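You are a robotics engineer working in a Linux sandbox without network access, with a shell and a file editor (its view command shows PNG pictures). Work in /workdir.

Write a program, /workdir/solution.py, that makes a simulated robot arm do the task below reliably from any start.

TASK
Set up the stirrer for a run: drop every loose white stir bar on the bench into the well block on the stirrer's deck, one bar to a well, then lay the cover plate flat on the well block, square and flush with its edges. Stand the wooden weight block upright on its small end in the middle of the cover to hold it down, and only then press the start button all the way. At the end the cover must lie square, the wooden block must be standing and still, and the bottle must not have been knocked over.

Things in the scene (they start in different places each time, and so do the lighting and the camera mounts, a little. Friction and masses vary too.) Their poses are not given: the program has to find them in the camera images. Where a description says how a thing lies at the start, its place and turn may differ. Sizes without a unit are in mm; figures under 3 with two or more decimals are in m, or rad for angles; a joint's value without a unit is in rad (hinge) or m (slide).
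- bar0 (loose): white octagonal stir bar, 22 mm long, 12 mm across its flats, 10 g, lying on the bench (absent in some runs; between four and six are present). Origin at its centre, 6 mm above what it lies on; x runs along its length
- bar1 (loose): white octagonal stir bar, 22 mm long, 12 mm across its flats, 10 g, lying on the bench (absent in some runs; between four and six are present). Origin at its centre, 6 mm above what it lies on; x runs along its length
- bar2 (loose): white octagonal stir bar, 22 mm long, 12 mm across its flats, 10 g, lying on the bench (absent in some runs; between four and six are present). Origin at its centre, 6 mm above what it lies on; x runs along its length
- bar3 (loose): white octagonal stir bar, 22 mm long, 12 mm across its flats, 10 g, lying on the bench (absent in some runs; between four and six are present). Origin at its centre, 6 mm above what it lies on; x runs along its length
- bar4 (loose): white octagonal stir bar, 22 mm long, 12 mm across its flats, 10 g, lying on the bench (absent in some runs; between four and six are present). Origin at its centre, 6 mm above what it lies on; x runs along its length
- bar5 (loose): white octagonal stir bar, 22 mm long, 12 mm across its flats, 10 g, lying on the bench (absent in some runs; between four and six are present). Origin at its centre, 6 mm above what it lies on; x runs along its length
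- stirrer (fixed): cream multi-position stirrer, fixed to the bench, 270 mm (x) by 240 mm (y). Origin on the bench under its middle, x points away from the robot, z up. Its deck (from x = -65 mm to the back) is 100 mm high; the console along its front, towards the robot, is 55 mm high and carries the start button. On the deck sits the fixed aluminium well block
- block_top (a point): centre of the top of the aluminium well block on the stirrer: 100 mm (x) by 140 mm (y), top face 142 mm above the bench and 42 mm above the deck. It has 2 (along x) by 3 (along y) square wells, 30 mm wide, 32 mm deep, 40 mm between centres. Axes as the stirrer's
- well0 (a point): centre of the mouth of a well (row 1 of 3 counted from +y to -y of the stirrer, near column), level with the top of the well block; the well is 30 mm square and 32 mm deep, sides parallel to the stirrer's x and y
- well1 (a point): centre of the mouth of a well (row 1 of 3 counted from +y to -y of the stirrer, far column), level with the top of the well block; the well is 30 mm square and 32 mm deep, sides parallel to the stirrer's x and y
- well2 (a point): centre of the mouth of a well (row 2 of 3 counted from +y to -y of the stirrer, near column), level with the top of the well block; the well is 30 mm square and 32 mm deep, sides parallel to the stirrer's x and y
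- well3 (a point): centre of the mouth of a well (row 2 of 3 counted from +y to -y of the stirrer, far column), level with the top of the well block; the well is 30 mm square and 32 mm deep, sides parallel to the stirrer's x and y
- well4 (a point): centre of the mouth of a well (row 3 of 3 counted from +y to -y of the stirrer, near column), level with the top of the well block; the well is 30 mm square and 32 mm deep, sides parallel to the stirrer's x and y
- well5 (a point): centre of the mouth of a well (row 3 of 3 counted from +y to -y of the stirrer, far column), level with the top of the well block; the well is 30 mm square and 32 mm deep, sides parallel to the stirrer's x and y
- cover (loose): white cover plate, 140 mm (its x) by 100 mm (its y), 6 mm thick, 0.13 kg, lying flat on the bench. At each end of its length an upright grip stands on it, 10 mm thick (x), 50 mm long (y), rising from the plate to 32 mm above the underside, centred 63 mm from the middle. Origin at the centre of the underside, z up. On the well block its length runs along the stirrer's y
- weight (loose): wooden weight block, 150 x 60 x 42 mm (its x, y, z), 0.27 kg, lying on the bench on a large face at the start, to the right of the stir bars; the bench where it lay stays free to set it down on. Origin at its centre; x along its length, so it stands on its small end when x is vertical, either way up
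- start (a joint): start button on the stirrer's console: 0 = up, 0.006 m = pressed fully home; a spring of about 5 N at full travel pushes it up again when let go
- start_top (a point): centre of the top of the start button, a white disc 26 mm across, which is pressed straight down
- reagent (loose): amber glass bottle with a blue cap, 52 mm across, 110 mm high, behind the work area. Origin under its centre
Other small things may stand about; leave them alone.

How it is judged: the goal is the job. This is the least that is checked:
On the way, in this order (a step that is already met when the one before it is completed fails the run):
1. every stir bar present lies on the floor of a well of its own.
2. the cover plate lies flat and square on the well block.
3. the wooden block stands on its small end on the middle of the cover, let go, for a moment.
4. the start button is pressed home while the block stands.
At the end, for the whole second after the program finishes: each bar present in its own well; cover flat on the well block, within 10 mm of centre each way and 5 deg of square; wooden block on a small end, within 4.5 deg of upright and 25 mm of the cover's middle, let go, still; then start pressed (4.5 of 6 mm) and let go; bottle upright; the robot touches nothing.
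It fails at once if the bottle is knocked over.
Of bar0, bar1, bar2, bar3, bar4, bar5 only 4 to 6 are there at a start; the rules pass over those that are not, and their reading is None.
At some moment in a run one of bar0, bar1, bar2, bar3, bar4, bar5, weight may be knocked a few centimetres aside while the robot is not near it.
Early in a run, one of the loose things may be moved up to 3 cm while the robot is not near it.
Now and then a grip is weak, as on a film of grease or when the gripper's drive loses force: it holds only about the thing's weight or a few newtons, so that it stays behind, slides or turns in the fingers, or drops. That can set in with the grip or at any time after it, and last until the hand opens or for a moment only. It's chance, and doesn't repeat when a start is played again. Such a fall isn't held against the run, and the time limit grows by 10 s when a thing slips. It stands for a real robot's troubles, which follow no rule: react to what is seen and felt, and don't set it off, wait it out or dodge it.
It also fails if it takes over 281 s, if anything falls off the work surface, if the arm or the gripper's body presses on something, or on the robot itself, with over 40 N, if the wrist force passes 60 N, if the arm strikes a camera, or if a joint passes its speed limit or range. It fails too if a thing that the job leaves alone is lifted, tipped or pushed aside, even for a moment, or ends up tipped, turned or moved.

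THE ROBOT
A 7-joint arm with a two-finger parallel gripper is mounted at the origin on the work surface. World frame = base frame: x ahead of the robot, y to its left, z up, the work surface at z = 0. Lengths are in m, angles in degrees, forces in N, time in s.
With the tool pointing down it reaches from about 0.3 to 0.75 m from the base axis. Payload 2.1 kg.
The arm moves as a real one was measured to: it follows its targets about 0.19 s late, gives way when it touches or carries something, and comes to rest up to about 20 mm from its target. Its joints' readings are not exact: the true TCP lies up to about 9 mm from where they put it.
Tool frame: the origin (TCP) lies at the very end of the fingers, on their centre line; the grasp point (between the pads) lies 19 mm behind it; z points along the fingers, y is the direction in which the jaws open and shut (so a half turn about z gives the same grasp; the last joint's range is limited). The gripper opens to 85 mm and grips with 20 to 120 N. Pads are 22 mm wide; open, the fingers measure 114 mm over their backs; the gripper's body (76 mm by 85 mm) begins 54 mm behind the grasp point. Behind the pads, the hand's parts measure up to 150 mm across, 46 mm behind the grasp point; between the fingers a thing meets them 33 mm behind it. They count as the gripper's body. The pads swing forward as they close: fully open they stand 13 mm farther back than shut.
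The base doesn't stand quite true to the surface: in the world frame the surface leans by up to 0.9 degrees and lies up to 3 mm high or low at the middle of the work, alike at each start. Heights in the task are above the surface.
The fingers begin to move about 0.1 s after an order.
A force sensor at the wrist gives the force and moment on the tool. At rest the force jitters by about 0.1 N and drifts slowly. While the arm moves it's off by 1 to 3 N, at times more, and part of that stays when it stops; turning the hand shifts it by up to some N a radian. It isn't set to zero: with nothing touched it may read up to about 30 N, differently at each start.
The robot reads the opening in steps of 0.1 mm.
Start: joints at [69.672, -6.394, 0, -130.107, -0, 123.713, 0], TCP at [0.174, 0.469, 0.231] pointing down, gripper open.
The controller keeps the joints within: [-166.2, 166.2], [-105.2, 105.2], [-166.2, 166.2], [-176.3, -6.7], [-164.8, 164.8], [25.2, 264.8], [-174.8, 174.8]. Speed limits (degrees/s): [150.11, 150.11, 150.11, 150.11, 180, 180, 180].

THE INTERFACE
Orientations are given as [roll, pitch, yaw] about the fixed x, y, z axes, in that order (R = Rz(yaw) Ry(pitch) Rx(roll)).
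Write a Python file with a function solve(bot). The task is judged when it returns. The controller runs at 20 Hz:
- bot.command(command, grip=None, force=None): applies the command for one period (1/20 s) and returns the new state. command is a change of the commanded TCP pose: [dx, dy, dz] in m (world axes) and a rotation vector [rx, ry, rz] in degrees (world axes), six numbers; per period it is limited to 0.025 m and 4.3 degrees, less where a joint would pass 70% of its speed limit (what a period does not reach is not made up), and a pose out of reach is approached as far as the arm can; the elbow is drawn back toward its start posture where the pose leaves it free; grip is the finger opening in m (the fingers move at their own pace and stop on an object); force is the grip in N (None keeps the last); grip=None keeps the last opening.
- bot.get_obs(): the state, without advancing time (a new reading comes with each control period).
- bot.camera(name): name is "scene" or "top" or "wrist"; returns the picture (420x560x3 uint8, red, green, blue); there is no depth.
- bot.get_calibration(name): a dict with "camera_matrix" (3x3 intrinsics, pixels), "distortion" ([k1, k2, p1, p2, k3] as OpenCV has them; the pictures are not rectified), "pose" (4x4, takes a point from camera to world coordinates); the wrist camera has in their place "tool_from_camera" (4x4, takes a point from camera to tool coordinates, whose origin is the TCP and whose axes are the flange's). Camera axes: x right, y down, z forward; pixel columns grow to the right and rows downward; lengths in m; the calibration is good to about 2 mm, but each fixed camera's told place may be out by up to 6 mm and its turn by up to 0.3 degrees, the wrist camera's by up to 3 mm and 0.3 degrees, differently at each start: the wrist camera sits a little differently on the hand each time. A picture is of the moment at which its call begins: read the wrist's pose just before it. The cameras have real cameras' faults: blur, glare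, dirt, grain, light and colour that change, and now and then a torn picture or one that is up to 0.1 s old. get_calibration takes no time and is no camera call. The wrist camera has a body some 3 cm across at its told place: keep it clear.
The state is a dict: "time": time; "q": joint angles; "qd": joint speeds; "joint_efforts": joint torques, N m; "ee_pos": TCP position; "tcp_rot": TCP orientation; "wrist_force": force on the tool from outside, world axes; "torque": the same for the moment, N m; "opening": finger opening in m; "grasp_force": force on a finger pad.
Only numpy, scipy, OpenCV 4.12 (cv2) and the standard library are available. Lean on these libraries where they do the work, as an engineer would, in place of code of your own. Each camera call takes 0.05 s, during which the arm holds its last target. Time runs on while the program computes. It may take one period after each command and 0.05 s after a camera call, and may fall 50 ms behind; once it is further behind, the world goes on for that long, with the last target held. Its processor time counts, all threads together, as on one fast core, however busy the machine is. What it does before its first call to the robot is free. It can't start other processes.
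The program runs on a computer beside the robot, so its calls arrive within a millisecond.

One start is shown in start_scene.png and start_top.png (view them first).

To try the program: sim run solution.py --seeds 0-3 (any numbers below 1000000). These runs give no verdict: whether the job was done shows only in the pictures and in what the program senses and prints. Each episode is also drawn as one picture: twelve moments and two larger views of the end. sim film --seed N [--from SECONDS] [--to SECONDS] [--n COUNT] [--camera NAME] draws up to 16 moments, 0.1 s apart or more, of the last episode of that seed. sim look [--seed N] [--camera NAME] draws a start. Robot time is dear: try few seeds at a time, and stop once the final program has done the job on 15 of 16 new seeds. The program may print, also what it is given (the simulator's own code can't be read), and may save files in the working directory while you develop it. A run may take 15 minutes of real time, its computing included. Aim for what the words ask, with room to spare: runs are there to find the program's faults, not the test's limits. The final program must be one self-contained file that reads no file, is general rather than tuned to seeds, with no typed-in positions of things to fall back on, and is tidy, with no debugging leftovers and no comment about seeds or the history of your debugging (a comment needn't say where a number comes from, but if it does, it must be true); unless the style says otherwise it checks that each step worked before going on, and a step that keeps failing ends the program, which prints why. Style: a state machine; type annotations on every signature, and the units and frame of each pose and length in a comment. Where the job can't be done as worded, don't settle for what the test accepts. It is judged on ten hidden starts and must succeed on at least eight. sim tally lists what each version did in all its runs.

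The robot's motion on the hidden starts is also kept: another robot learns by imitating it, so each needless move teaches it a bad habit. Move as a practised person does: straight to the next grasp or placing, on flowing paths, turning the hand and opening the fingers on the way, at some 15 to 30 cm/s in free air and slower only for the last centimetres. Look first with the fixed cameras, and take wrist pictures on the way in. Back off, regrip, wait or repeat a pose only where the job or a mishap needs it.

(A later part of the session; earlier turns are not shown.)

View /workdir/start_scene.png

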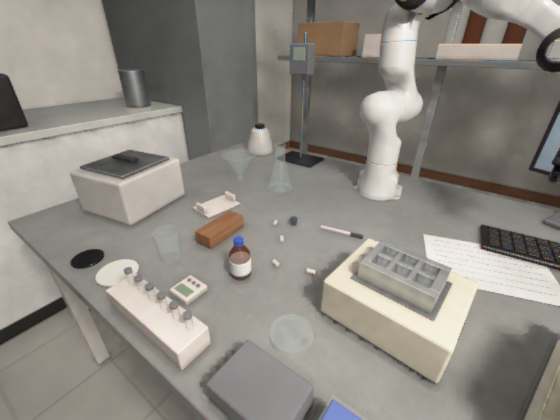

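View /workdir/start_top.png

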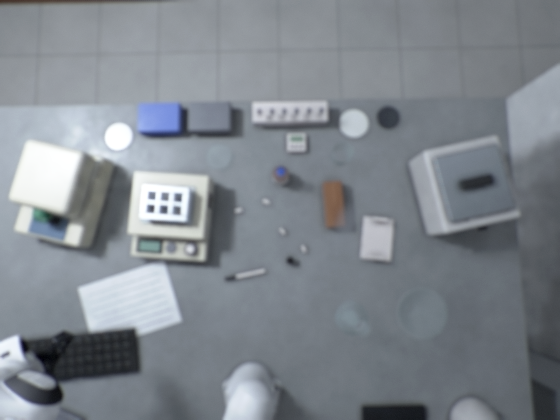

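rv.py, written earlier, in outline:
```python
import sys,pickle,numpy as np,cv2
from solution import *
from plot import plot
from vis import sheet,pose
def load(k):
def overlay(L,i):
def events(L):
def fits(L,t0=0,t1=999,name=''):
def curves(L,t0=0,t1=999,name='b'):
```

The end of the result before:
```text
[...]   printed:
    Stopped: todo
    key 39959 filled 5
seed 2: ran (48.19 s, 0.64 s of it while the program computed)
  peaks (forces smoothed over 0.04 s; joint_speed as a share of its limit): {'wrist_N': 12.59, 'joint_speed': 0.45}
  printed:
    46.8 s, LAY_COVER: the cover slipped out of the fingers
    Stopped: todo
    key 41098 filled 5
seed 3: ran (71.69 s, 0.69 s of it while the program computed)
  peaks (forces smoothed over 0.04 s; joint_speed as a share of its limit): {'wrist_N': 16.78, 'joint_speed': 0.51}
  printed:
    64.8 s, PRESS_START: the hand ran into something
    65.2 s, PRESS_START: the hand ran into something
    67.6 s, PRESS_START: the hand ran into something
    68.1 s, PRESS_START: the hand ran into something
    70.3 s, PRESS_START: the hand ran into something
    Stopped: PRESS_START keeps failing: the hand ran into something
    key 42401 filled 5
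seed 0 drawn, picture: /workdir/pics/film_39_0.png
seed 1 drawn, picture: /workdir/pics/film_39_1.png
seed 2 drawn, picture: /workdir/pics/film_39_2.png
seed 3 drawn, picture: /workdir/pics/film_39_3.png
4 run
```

```bash
cd /workdir; python3 -c "
from rv import *
def dump(L,t0,t1,k=1):
  for o,r,w,c,s in L['obs'][::k]:
    if t0<=o['time']<=t1: print(round(o['time'],2),(o['ee_pos']*1000).round(1),o['tcp_rot'].round(1),(o['wrist_force']-L['obs'][0][0]['wrist_force']).round(1),round(o['opening']*1000,1),round(o['grasp_force'],1))
L=load(41726);events(L);dump(L,5.6,7)
L=load(41098);events(L);dump(L,45,47,2)
L=load(39959);events(L);fits(L,44)
L=load(42401);events(L);fits(L,42);dump(L,63.6,65.3);curves(L,42,66);show(L,46,66,('wrist','top','scene'))
"
```

View /workdir/pics/a.png

View /workdir/pics/film_39_3.png

View /workdir/pics/b.png

```text
0.30 enter
2.62 pick_bar
2.62 plan (0, 0, 0) clr 12 at [0.48  0.063 0.003]
3.62 plan (0, 0, 0) clr 19 at [0.473 0.053 0.003]
5.77 feel True at [ 0.4705  0.0587 -0.0023] dz 1.8
6.12 drop_bar
6.62 find_bar
5.62 [470.3  58.9  -0.4] [-179.9    0.   -74.9] [-0.2 -0.5  0.3] 29.0 0.0
5.67 [470.2  58.6  -2.1] [-179.9   -0.   -74.8] [ 0.3 -0.6  1.1] 29.0 0.5
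5.72 [470.6  58.6  -2.2] [-179.8    0.   -74.8] [-8.3 -0.7 10.1] 29.0 4.8
5.77 [470.5  58.7  -2.3] [-179.8    0.1  -74.8] [-6.5 -1.5 11.2] 29.0 5.6
5.87 [470.3  58.7  -2. ] [-179.9    0.1  -74.7] [ 0.2 -1.   0.2] 29.0 0.0
5.92 [470.4  58.6  -1.9] [-179.9    0.   -74.6] [ 0.4 -0.8 -0. ] 29.0 0.0
5.97 [470.7  58.7  -1.7] [-179.9   -0.   -74.5] [ 1.  -0.5  1.4] 23.1 0.6
6.02 [471.3  58.8  -1.3] [-179.8   -0.1  -74.4] [ 0.2 -0.6  0.2] 15.7 0.0
6.07 [471.5  58.8  -1.1] [-179.9   -0.1  -74.5] [ 0.4 -0.4  0.5] 11.1 23.2
6.12 [471.4  58.9  -1.1] [-179.9   -0.1  -74.5] [ 0.3 -0.3  0.1] 11.1 23.2
6.17 [471.2  58.8  -1.2] [-180.    -0.1  -74.6] [ 0.1 -0.4  0.3] 11.1 23.2
6.22 [471.2  58.6  -1.2] [-180.    -0.1  -74.6] [ 0.2 -0.6  0.5] 11.1 23.2
6.27 [471.2  58.3  -1.2] [180.   -0.  -74.7] [ 0.  -0.6  0.3] 11.1 23.2
6.32 [471.1  57.8  -1.1] [180.   -0.  -74.7] [ 0.  -0.8 -0.1] 11.7 6.9
6.37 [470.9  57.3  -1. ] [179.9  -0.1 -74.6] [ 0.1 -0.9 -0.4] 11.9 1.8
6.42 [470.5  56.9  -0.4] [179.8  -0.2 -74.6] [-0.2 -0.8 -0.7] 11.9 0.8
6.47 [470.3  56.9   1. ] [179.7  -0.2 -74.6] [-0.3 -1.  -0.7] 11.9 0.8
6.52 [470.1  57.2   3.6] [179.5  -0.3 -74.6] [-0.5 -1.1 -1.3] 11.9 0.7
6.57 [469.9  57.7   7.8] [179.4  -0.3 -74.6] [-0.5 -1.3 -1.4] 11.8 0.0
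6.62 [469.9  58.3  13.8] [179.3  -0.3 -74.6] [-0.1 -0.4 -1.3] 6.7 0.0
0.30 enter
2.66 pick_bar
2.66 plan (90, -12, 0) clr 13 at [0.622 0.001 0.003]
3.36 plan (90, -12, 0) clr 11 at [ 0.623 -0.003  0.003]
5.91 feel True at [6.205e-01 4.400e-03 5.000e-04] dz 2.4
6.26 drop_bar
8.96 pick_bar
8.96 plan (0, 12, 0) clr 70 at [0.369 0.005 0.003]
10.84 pick_bar
10.84 plan (0, 0, 0) clr 1000 at [ 0.473 -0.147  0.003]
12.99 plan (0, 0, 0) clr 1000 at [ 0.47  -0.146  0.003]
14.99 feel True at [ 0.4686 -0.1426 -0.0014] dz 1.8
15.34 drop_bar
19.14 pick_bar
19.14 plan (0, 0, 0) clr 1000 at [ 0.563 -0.09   0.003]
20.57 plan (0, 0, 0) clr 1000 at [ 0.564 -0.091  0.003]
22.67 feel True at [ 5.619e-01 -9.070e-02 -3.000e-04] dz 2.9
23.02 drop_bar
25.92 pick_bar
25.92 plan (0, 0, 0) clr 1000 at [ 0.586 -0.14   0.003]
27.32 plan (0, 0, 0) clr 1000 at [ 0.584 -0.145  0.003]
29.48 feel True at [ 5.813e-01 -1.398e-01 -1.000e-04] dz 3.1
29.82 drop_bar
33.17 pick_bar
33.17 plan (0, 0, 0) clr 28 at [ 0.529 -0.206  0.003]
34.88 plan (0, 0, 0) clr 28 at [ 0.529 -0.207  0.003]
36.98 feel True at [ 5.277e-01 -2.044e-01 -2.000e-04] dz 3.0
37.33 drop_bar
41.03 pick_bar
41.03 pick_cover
46.24 lay_cover
46.84 find_cover
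45.09 [ 344.6 -436.8   35.6] [ 179.1   -0.5 -106.8] [-0.2  0.1 -1. ] 32.0 0.0
45.19 [ 346.9 -438.2   36.8] [ 179.4   -0.4 -106.8] [-0.2 -0.3  0.4] 32.0 0.0
45.29 [ 349.  -438.9   36.8] [ 179.8   -0.4 -106.8] [-0.2  0.5  0.3] 32.0 0.0
45.39 [ 349.9 -438.    35.2] [-179.8   -0.4 -106.8] [-0.2  0.4  0.3] 32.0 0.0
45.49 [ 349.3 -436.5   31.1] [-179.7   -0.3 -106.9] [-0.6  0.1  0. ] 32.0 0.0
45.64 [ 348.2 -435.5   20.9] [-179.8   -0.3 -106.9] [-0.4 -0.3 -0.1] 32.0 0.0
45.74 [ 347.4 -435.2   13.9] [-179.9   -0.3 -106.9] [-0.3 -0.  -0.6] 32.0 0.0
45.84 [ 347.5 -435.     8.7] [-180.    -0.2 -106.9] [-0.7  0.6 -0.4] 32.0 0.0
45.94 [ 348.2 -435.5    6.3] [ 180.    -0.  -106.9] [-0.2  0.4 -0.3] 32.0 0.0
46.04 [ 349.2 -436.5    6.4] [-179.9   -0.  -106.9] [-0.1 -0.1  0. ] 26.1 0.0
46.14 [ 349.2 -437.3    6.9] [-179.9   -0.2 -106.7] [-0.  -0.3  0.1] 11.3 0.0
46.24 [ 349.3 -438.1    8.1] [-180.    -0.4 -106.6] [-0.1 -0.1 -1. ] 8.7 62.5
46.34 [ 349.1 -437.5    7.8] [ 180.    -0.3 -106.8] [-0.5  0.2 -0.3] 8.7 62.5
46.44 [ 349.5 -436.8    7.4] [-179.9   -0.1 -106.9] [-0.5  0.1 -0.3] 9.9 4.6
46.54 [ 348.9 -437.5    8.5] [-179.9   -0.2 -106.8] [-0.5  0.2 -1. ] 10.0 2.6
46.64 [ 348.5 -438.1   13.1] [ 179.9   -0.4 -106.8] [-0.2  0.  -1.5] 10.0 2.5
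46.74 [ 348.7 -437.4   23.8] [ 179.6   -0.4 -106.8] [-1.2 -0.2 -1.5] 10.0 1.2
46.84 [ 349.6 -436.6   42.4] [ 179.4   -0.2 -106.8] [-0.9  0.4 -1.1] 2.9 0.0
0.30 enter
2.64 pick_bar
2.64 plan (0, -12, 0) clr 12 at [0.559 0.041 0.003]
3.24 plan (0, -12, 0) clr 10 at [0.573 0.025 0.003]
5.79 feel True at [0.5697 0.0335 0.0006] dz 1.5
6.14 drop_bar
8.94 pick_bar
8.94 plan (90, -12, 0) clr 13 at [0.637 0.022 0.003]
10.37 plan (90, -12, 0) clr 12 at [0.636 0.023 0.003]
12.77 feel True at [ 6.30e-01  3.04e-02 -3.00e-04] dz 1.7
13.12 drop_bar
16.47 pick_bar
16.47 plan (0, 0, 0) clr 49 at [ 0.692 -0.062  0.003]
17.98 plan (0, 0, 0) clr 48 at [ 0.69  -0.06   0.003]
20.08 feel True at [ 0.6849 -0.0529  0.0011] dz 4.4
20.43 drop_bar
23.68 pick_bar
23.68 plan (0, 0, 8) clr 12 at [ 0.552 -0.222  0.003]
25.84 plan (0, 0, 8) clr 12 at [ 0.557 -0.235  0.003]
27.94 feel True at [ 0.5546 -0.231   0.0026] dz 2.8
28.29 drop_bar
32.09 pick_bar
32.09 plan (0, 0, 0) clr 45 at [ 0.369 -0.203  0.003]
34.30 plan (0, 0, 0) clr 44 at [ 0.375 -0.217  0.003]
36.35 feel True at [ 0.3729 -0.2119 -0.002 ] dz 1.2
36.70 drop_bar
40.80 pick_bar
40.80 pick_cover
46.96 lay_cover
52.51 feel True at [0.6093 0.2037 0.1514] dz 2.2
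52.91 pick_weight
56.81 stand_weight
62.46 feel True at [0.5839 0.2902 0.2189] dz -4.8
62.91 press_start
65.41 find_weight
70 44.01 track_cover cover_edges [ 542.8 -480.7    4.4    6.     0.    -0.2] d [13.3 -3.2  6.9 -0.2  0.   1.1] 0.59
71 44.61 track_cover cover_edges [ 515.8 -485.5    0.4    6.1    0.    -0.1] d [-13.7  -8.    3.   -0.1   0.    1.2] 0.99
72 45.01 track_cover cover_edges [ 514.7 -486.5   -0.5    5.9    0.1   -0.3] d [-1.2 -1.  -1.  -0.2  0.  -0.2] 0.99
73 45.56 track_cover cover_edges [ 517.4 -482.8    0.7    6.1    0.1   -0.7] d [ 2.8  3.6  1.3 -0.4  0.   0.2] 1.00
74 46.21 track_cover cover_edges [ 518.1 -482.3    0.1    6.1    0.3   -0.9] d [ 0.7  0.6 -0.6 -0.3  0.1 -0. ] 0.98
75 47.86 check_hold cover_edges [ -2.7 -62.2  10.4 -89.8  -0.3 179.8] d [-0.4  0.7 -0.9 -0.5  0.6  0.3] 0.93
76 50.66 track_stirrer stirrer_edges [591.8 267.6 139.6  10.3   0.2  -0.1] d [-1.1  0.9  1.8 -0.1  0.2  0.7] 1.00
77 51.01 track_stirrer stirrer_edges [593.6 265.7 139.   10.    0.5  -0.1] d [ 0.8 -1.1  1.  -0.2  0.5  0.3] 0.89
78 51.36 track_stirrer stirrer_edges [593.6 265.6 139.2  10.    0.5  -0. ] d [ 0.4 -0.6  0.7 -0.1  0.4  0.2] 0.87
79 52.86 track_stirrer stirrer_edges [593.6 265.3 138.3   9.9   0.8  -0.1] d [ 0.1 -0.4 -0.8 -0.2  0.7 -0.1] 0.90
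79 52.86 track_cover cover_edges [594.5 267.2 141.3 100.6   0.2  -0.4] d [-1.2  2.   0.1  0.  -0.1  0.7] 0.93
80 54.41 track outline [ 529.1 -159.8   18.4   -6.3   -0.1   -0.1] d [ 2.8 -2.1 -0.  -0.1 -0.1 -0. ] 1.00
81 55.01 track outline [ 526.6 -156.5   17.9   -6.1   -0.2   -0.2] d [-2.5  3.3 -0.5 -0.  -0.   0.2] 1.00
82 55.56 track outline [ 527.3 -153.6   17.5   -6.5   -0.3   -0.1] d [ 0.7  2.9 -0.3 -0.  -0.1 -0.4] 0.99
83 56.11 track outline [ 527.2 -153.2   17.4   -6.6   -0.4   -0.1] d [-0.1  0.4 -0.1 -0.  -0.1 -0.1] 1.00
84 59.46 check_hold outline [  3.5   0.5 -21.3   0.    1.4 179.9] d [ 5.   0.3 -5.3  0.   6.4 -0.1] 0.97
85 60.56 check_hold outline [  3.9   0.9 -22.2  -0.    1.  179.9] d [ 0.4  0.3 -0.9  0.  -0.4 -0.1] 0.98
87 60.66 standing_weight outline [ 600.1  259.   236.6  109.2   84.7 -171.2] d [ 6.2 -2.9  5.5  5.6  1.1  0.8] 0.60
89 65.36 standing_weight outline [ 575.9  273.8  209.3 -149.6   90.   -67.8] d [-17.7   8.4 -10.1  -0.    0.   -1.8] 0.46
0.30 enter
2.62 pick_bar
2.62 plan (0, 0, 0) clr 23 at [0.547 0.014 0.003]
3.52 plan (0, 0, 0) clr 23 at [0.548 0.011 0.003]
5.62 feel True at [ 0.5461  0.0157 -0.0012] dz 2.3
5.97 drop_bar
8.82 pick_bar
8.82 plan (0, 0, 0) clr 23 at [0.615 0.02  0.003]
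9.86 plan (0, 0, 0) clr 23 at [0.617 0.015 0.003]
12.06 feel True at [ 6.128e-01  2.040e-02 -5.000e-04] dz 3.0
12.41 drop_bar
15.11 pick_bar
15.11 plan (0, 0, 0) clr 43 at [ 0.531 -0.117  0.003]
16.62 plan (0, 0, 0) clr 43 at [ 0.531 -0.117  0.003]
18.73 feel True at [ 0.5288 -0.115  -0.0007] dz 2.8
19.07 drop_bar
22.12 pick_bar
22.12 plan (0, 0, 0) clr 1000 at [ 0.411 -0.064  0.003]
24.20 pick_bar
24.20 plan (0, 0, 0) clr 1000 at [ 0.416 -0.139  0.003]
25.20 plan (0, 0, 0) clr 1000 at [ 0.414 -0.139  0.003]
27.35 feel True at [ 0.4127 -0.1363 -0.002 ] dz 1.5
27.70 drop_bar
31.40 pick_bar
31.40 plan (270, 0, 0) clr 19 at [ 0.52  -0.162  0.003]
32.92 plan (270, 0, 0) clr 19 at [ 0.52  -0.163  0.003]
35.07 feel True at [ 0.5162 -0.1606 -0.0015] dz 3.0
35.42 drop_bar
38.72 pick_bar
38.72 plan (0, 0, 0) clr 1000 at [ 0.414 -0.032  0.003]
40.38 pick_bar
40.38 pick_cover
44.28 lay_cover
49.73 feel True at [0.5761 0.1638 0.1499] dz 1.3
50.13 pick_weight
53.88 stand_weight
59.83 feel True at [0.5656 0.2479 0.2158] dz -4.7
60.28 press_start
64.78 press_start
65.23 press_start
67.58 press_start
68.13 press_start
68 42.33 track_cover cover_edges [ 536.3 -395.5   -0.5   18.6    0.1   -0.2] d [-2.1 -1.3 -0.4 -0.1  0.  -0.1] 0.99
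69 42.88 track_cover cover_edges [ 537.1 -391.8   -2.6   18.6    0.1   -0.3] d [ 0.8  3.8 -2.1  0.  -0.1  0. ] 0.66
70 43.53 track_cover cover_edges [ 537.3 -392.7   -0.3   18.6    0.3   -0.6] d [ 0.2 -0.9  2.3 -0.4  0.2 -0. ] 1.00
71 45.18 check_hold cover_edges [  -1.5  -63.3   10.5  -89.9   -0.2 -179.9] d [ 0.3 -0.6 -0.4 -0.1 -0.  -0. ] 1.00
72 47.48 track_stirrer stirrer_edges [570.5 226.7 141.    2.4   0.2   0. ] d [-1.1  0.1  2.6  0.   0.2  0.4] 1.00
73 47.83 track_stirrer stirrer_edges [571.3 225.9 138.    2.3   0.3  -0.1] d [-0.2 -0.6 -0.7 -0.1  0.3  0.2] 0.97
74 48.18 track_stirrer stirrer_edges [571.1 225.7 137.9   2.4   0.2   0. ] d [-0.4 -0.6 -0.5  0.   0.2  0.2] 0.95
75 48.53 track_stirrer stirrer_edges [571.1 225.6 138.3   2.4   0.2   0. ] d [-0.  -0.2  0.3  0.   0.2  0.1] 0.97
76 50.08 track_stirrer stirrer_edges [570.8 225.5 138.3   2.4   0.2   0.1] d [-0.3 -0.1  0.   0.1  0.2 -0. ] 0.98
76 50.08 track_cover cover_edges [572.2 226.3 141.6  92.5  -0.2  -0.3] d [-0.  -0.6  1.8  0.1 -0.   0.2] 0.91
77 51.48 track outline [ 585.4 -177.5   15.1   -7.1   -0.    -0. ] d [ 6.7 -7.7 -3.1 -0.  -0.   0.4] 0.97
78 52.08 track outline [ 581.3 -172.7   15.6   -6.9   -0.    -0.1] d [-4.1  4.8  0.5 -0.1 -0.   0.3] 1.00
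79 52.63 track outline [ 582.9 -169.4   18.2   -7.4   -0.1   -0. ] d [ 1.7  3.3  2.5  0.  -0.1 -0.6] 0.91
80 53.18 track outline [ 583.3 -169.    18.    -7.5   -0.2   -0. ] d [ 0.4  0.4 -0.1 -0.  -0.1 -0.1] 0.86
81 56.58 check_hold outline [ -3.3   0.5 -16.8   0.1 -10.1 179.8] d [-0.9  0.9 -0.5 -0.1  0.1  0.1] 0.97
82 57.68 check_hold outline [  1.4   0.6 -24.9   0.   -0.5 179.8] d [ 4.7  0.1 -8.1  0.   9.5 -0.1] 0.86
84 57.78 standing_weight outline [571.  216.8 235.4 -99.5  87.3 -15.6] d [5.4 2.6 4.9 7.4 0.5 3.5] 0.82
86 62.73 standing_weight outline [ 569.8  237.6  216.5 -132.5   88.2  -44.9] d [-1.1 12.1 -2.7 -1.3  1.2  0. ] 0.62
87 63.08 track_stirrer stirrer_edges [570.  227.9 138.7   2.9   0.2  -0.1] d [-0.9  2.4  0.4 -0.1  0.1  0.5] 0.96
88 63.58 track_stirrer stirrer_edges [567.5 231.8 140.2   3.1   0.    0. ] d [-3.2  5.8  1.9  0.   0.   0.6] 0.94
90 65.13 standing_weight outline [ 570.9  236.9  216.9 -111.8   89.5  -24.1] d [ 0.  11.5 -2.4 -0.4  0.2 -0.1] 0.85
92 65.53 standing_weight outline [ 570.8  236.8  216.8 -137.6   89.3  -50. ] d [-0.1 11.4 -2.4 -0.5  0.5 -0.1] 0.85
93 65.93 track_stirrer stirrer_edges [567.8 231.7 138.9   3.1   0.   -0. ] d [-2.3  4.5  0.2 -0.   0.   0.5] 0.94
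94 66.43 track_stirrer stirrer_edges [567.5 231.8 139.7   3.    0.    0. ] d [-2.   3.7  1.   0.   0.   0.3] 0.94
96 67.93 standing_weight outline [ 570.8  236.8  216.9 -126.7   89.4  -39. ] d [-0.1 11.4 -2.4 -0.5  0.3 -0.1] 0.85
98 68.23 standing_weight outline [ 570.5  236.9  216.8 -143.7   89.4  -55.8] d [-0.3 11.4 -2.5 -0.3  0.5 -0.2] 0.85
99 68.63 track_stirrer stirrer_edges [568.4 231.8 138.9   3.2   0.   -0.1] d [-0.6  2.8 -0.1 -0.1  0.   0.4] 0.95
100 69.13 track_stirrer stirrer_edges [567.6 231.7 139.9   2.9   0.    0. ] d [-1.1  0.9  1.  -0.   0.  -0.1] 0.94
63.68 [438.7 141.9  94.8] [-179.7   -0.     2.4] [ 0.1  0.1 -0.6] 0.0 0.0
63.73 [439.  141.8  89.9] [-179.5    0.1    2.4] [ 0.4 -0.1 -0.7] 0.0 0.0
63.78 [439.5 142.1  86.6] [-179.4    0.3    2.4] [ 0.1 -0.2 -1.1] 0.0 0.0
63.83 [440.3 142.8  84.5] [-179.3    0.4    2.5] [ 0.3  0.  -0.6] 0.0 0.0
63.88 [441.3 143.7  83.5] [-179.3    0.4    2.5] [ 0.5 -0.2 -0.6] 0.0 0.0
63.93 [442.3 144.8  83.1] [-179.4    0.3    2.6] [ 0.4  0.1 -0.2] 0.0 0.0
63.98 [443.  145.9  83. ] [-179.4    0.2    2.6] [ 0.   0.4 -0.2] 0.0 0.0
64.03 [443.2 146.7  82.8] [-179.5    0.1    2.7] [ 0.  -0.1 -0.3] 0.0 0.0
64.08 [443.3 147.3  82.6] [-179.6    0.     2.7] [0.3 0.2 0. ] 0.0 0.0
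64.13 [443.3 147.6  82.2] [-179.7   -0.     2.7] [0.7 0.2 0.4] 0.0 0.0
64.18 [443.1 147.5  81.5] [-179.8   -0.1    2.7] [0.8 0.2 0.2] 0.0 0.0
64.23 [442.8 147.1  80.3] [-179.8   -0.2    2.7] [ 0.3  0.1 -0.2] 0.0 0.0
64.28 [442.4 146.5  78.7] [-179.8   -0.2    2.7] [ 0.3  0.3 -0.1] 0.0 0.0
64.33 [442.  145.7  76.9] [-179.9   -0.2    2.6] [ 0.6 -0.1 -0. ] 0.0 0.0
64.38 [441.7 145.   74.9] [-179.9   -0.2    2.6] [ 0.1 -0.2 -0. ] 0.0 0.0
64.43 [441.7 144.7  73. ] [-179.8   -0.2    2.6] [-0.9  0.3  2.2] -0.0 1.1
64.48 [441.7 144.8  71.4] [-179.8   -0.2    2.6] [-0.6 -0.2  2.8] -0.0 1.5
64.53 [441.7 144.8  70.1] [-179.9   -0.1    2.6] [-0.8 -0.6  3.6] -0.0 1.9
64.58 [441.7 144.8  69.1] [-179.9   -0.1    2.6] [-1.2 -0.3  4.1] -0.0 2.2
64.63 [441.7 144.8  68.3] [-179.9   -0.2    2.6] [-1.1 -0.6  4.8] -0.0 2.4
64.68 [441.8 144.9  68.1] [-180.    -0.2    2.6] [-6.  -1.5 11.6] 0.0 5.6
64.73 [441.8 144.8  68. ] [180.   -0.2   2.6] [-6.2 -1.4 12.9] 0.0 6.4
64.78 [441.8 144.9  68. ] [179.9  -0.2   2.6] [-6.2 -2.  14.1] 0.0 7.1
64.83 [441.8 144.9  67.9] [179.9  -0.2   2.6] [-6.2 -2.1 15.6] 0.0 7.8
64.88 [441.9 144.9  68.1] [179.8  -0.2   2.6] [-6.2 -2.  13.4] 0.0 6.8
64.93 [441.8 144.9  68.5] [179.8  -0.2   2.6] [-2.4 -0.6  4.6] 0.0 2.3
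64.98 [441.8 144.8  69.2] [179.9  -0.2   2.5] [-1.6 -0.3  3.8] 0.0 2.1
65.03 [441.7 144.8  70.3] [179.9  -0.1   2.5] [-1.4 -0.1  3.1] 0.0 1.8
65.08 [441.8 144.7  71.9] [-180.     0.1    2.5] [-1.4 -0.1  2.4] -0.0 1.3
65.23 [442.6 144.8  79.6] [-179.9    0.4    2.6] [ 0.1  0.1 -0.3] 0.0 0.0
65.28 [443.3 144.8  82.2] [-179.9    0.3    2.6] [ 0.5  0.2 -0.4] 0.0 0.0
```

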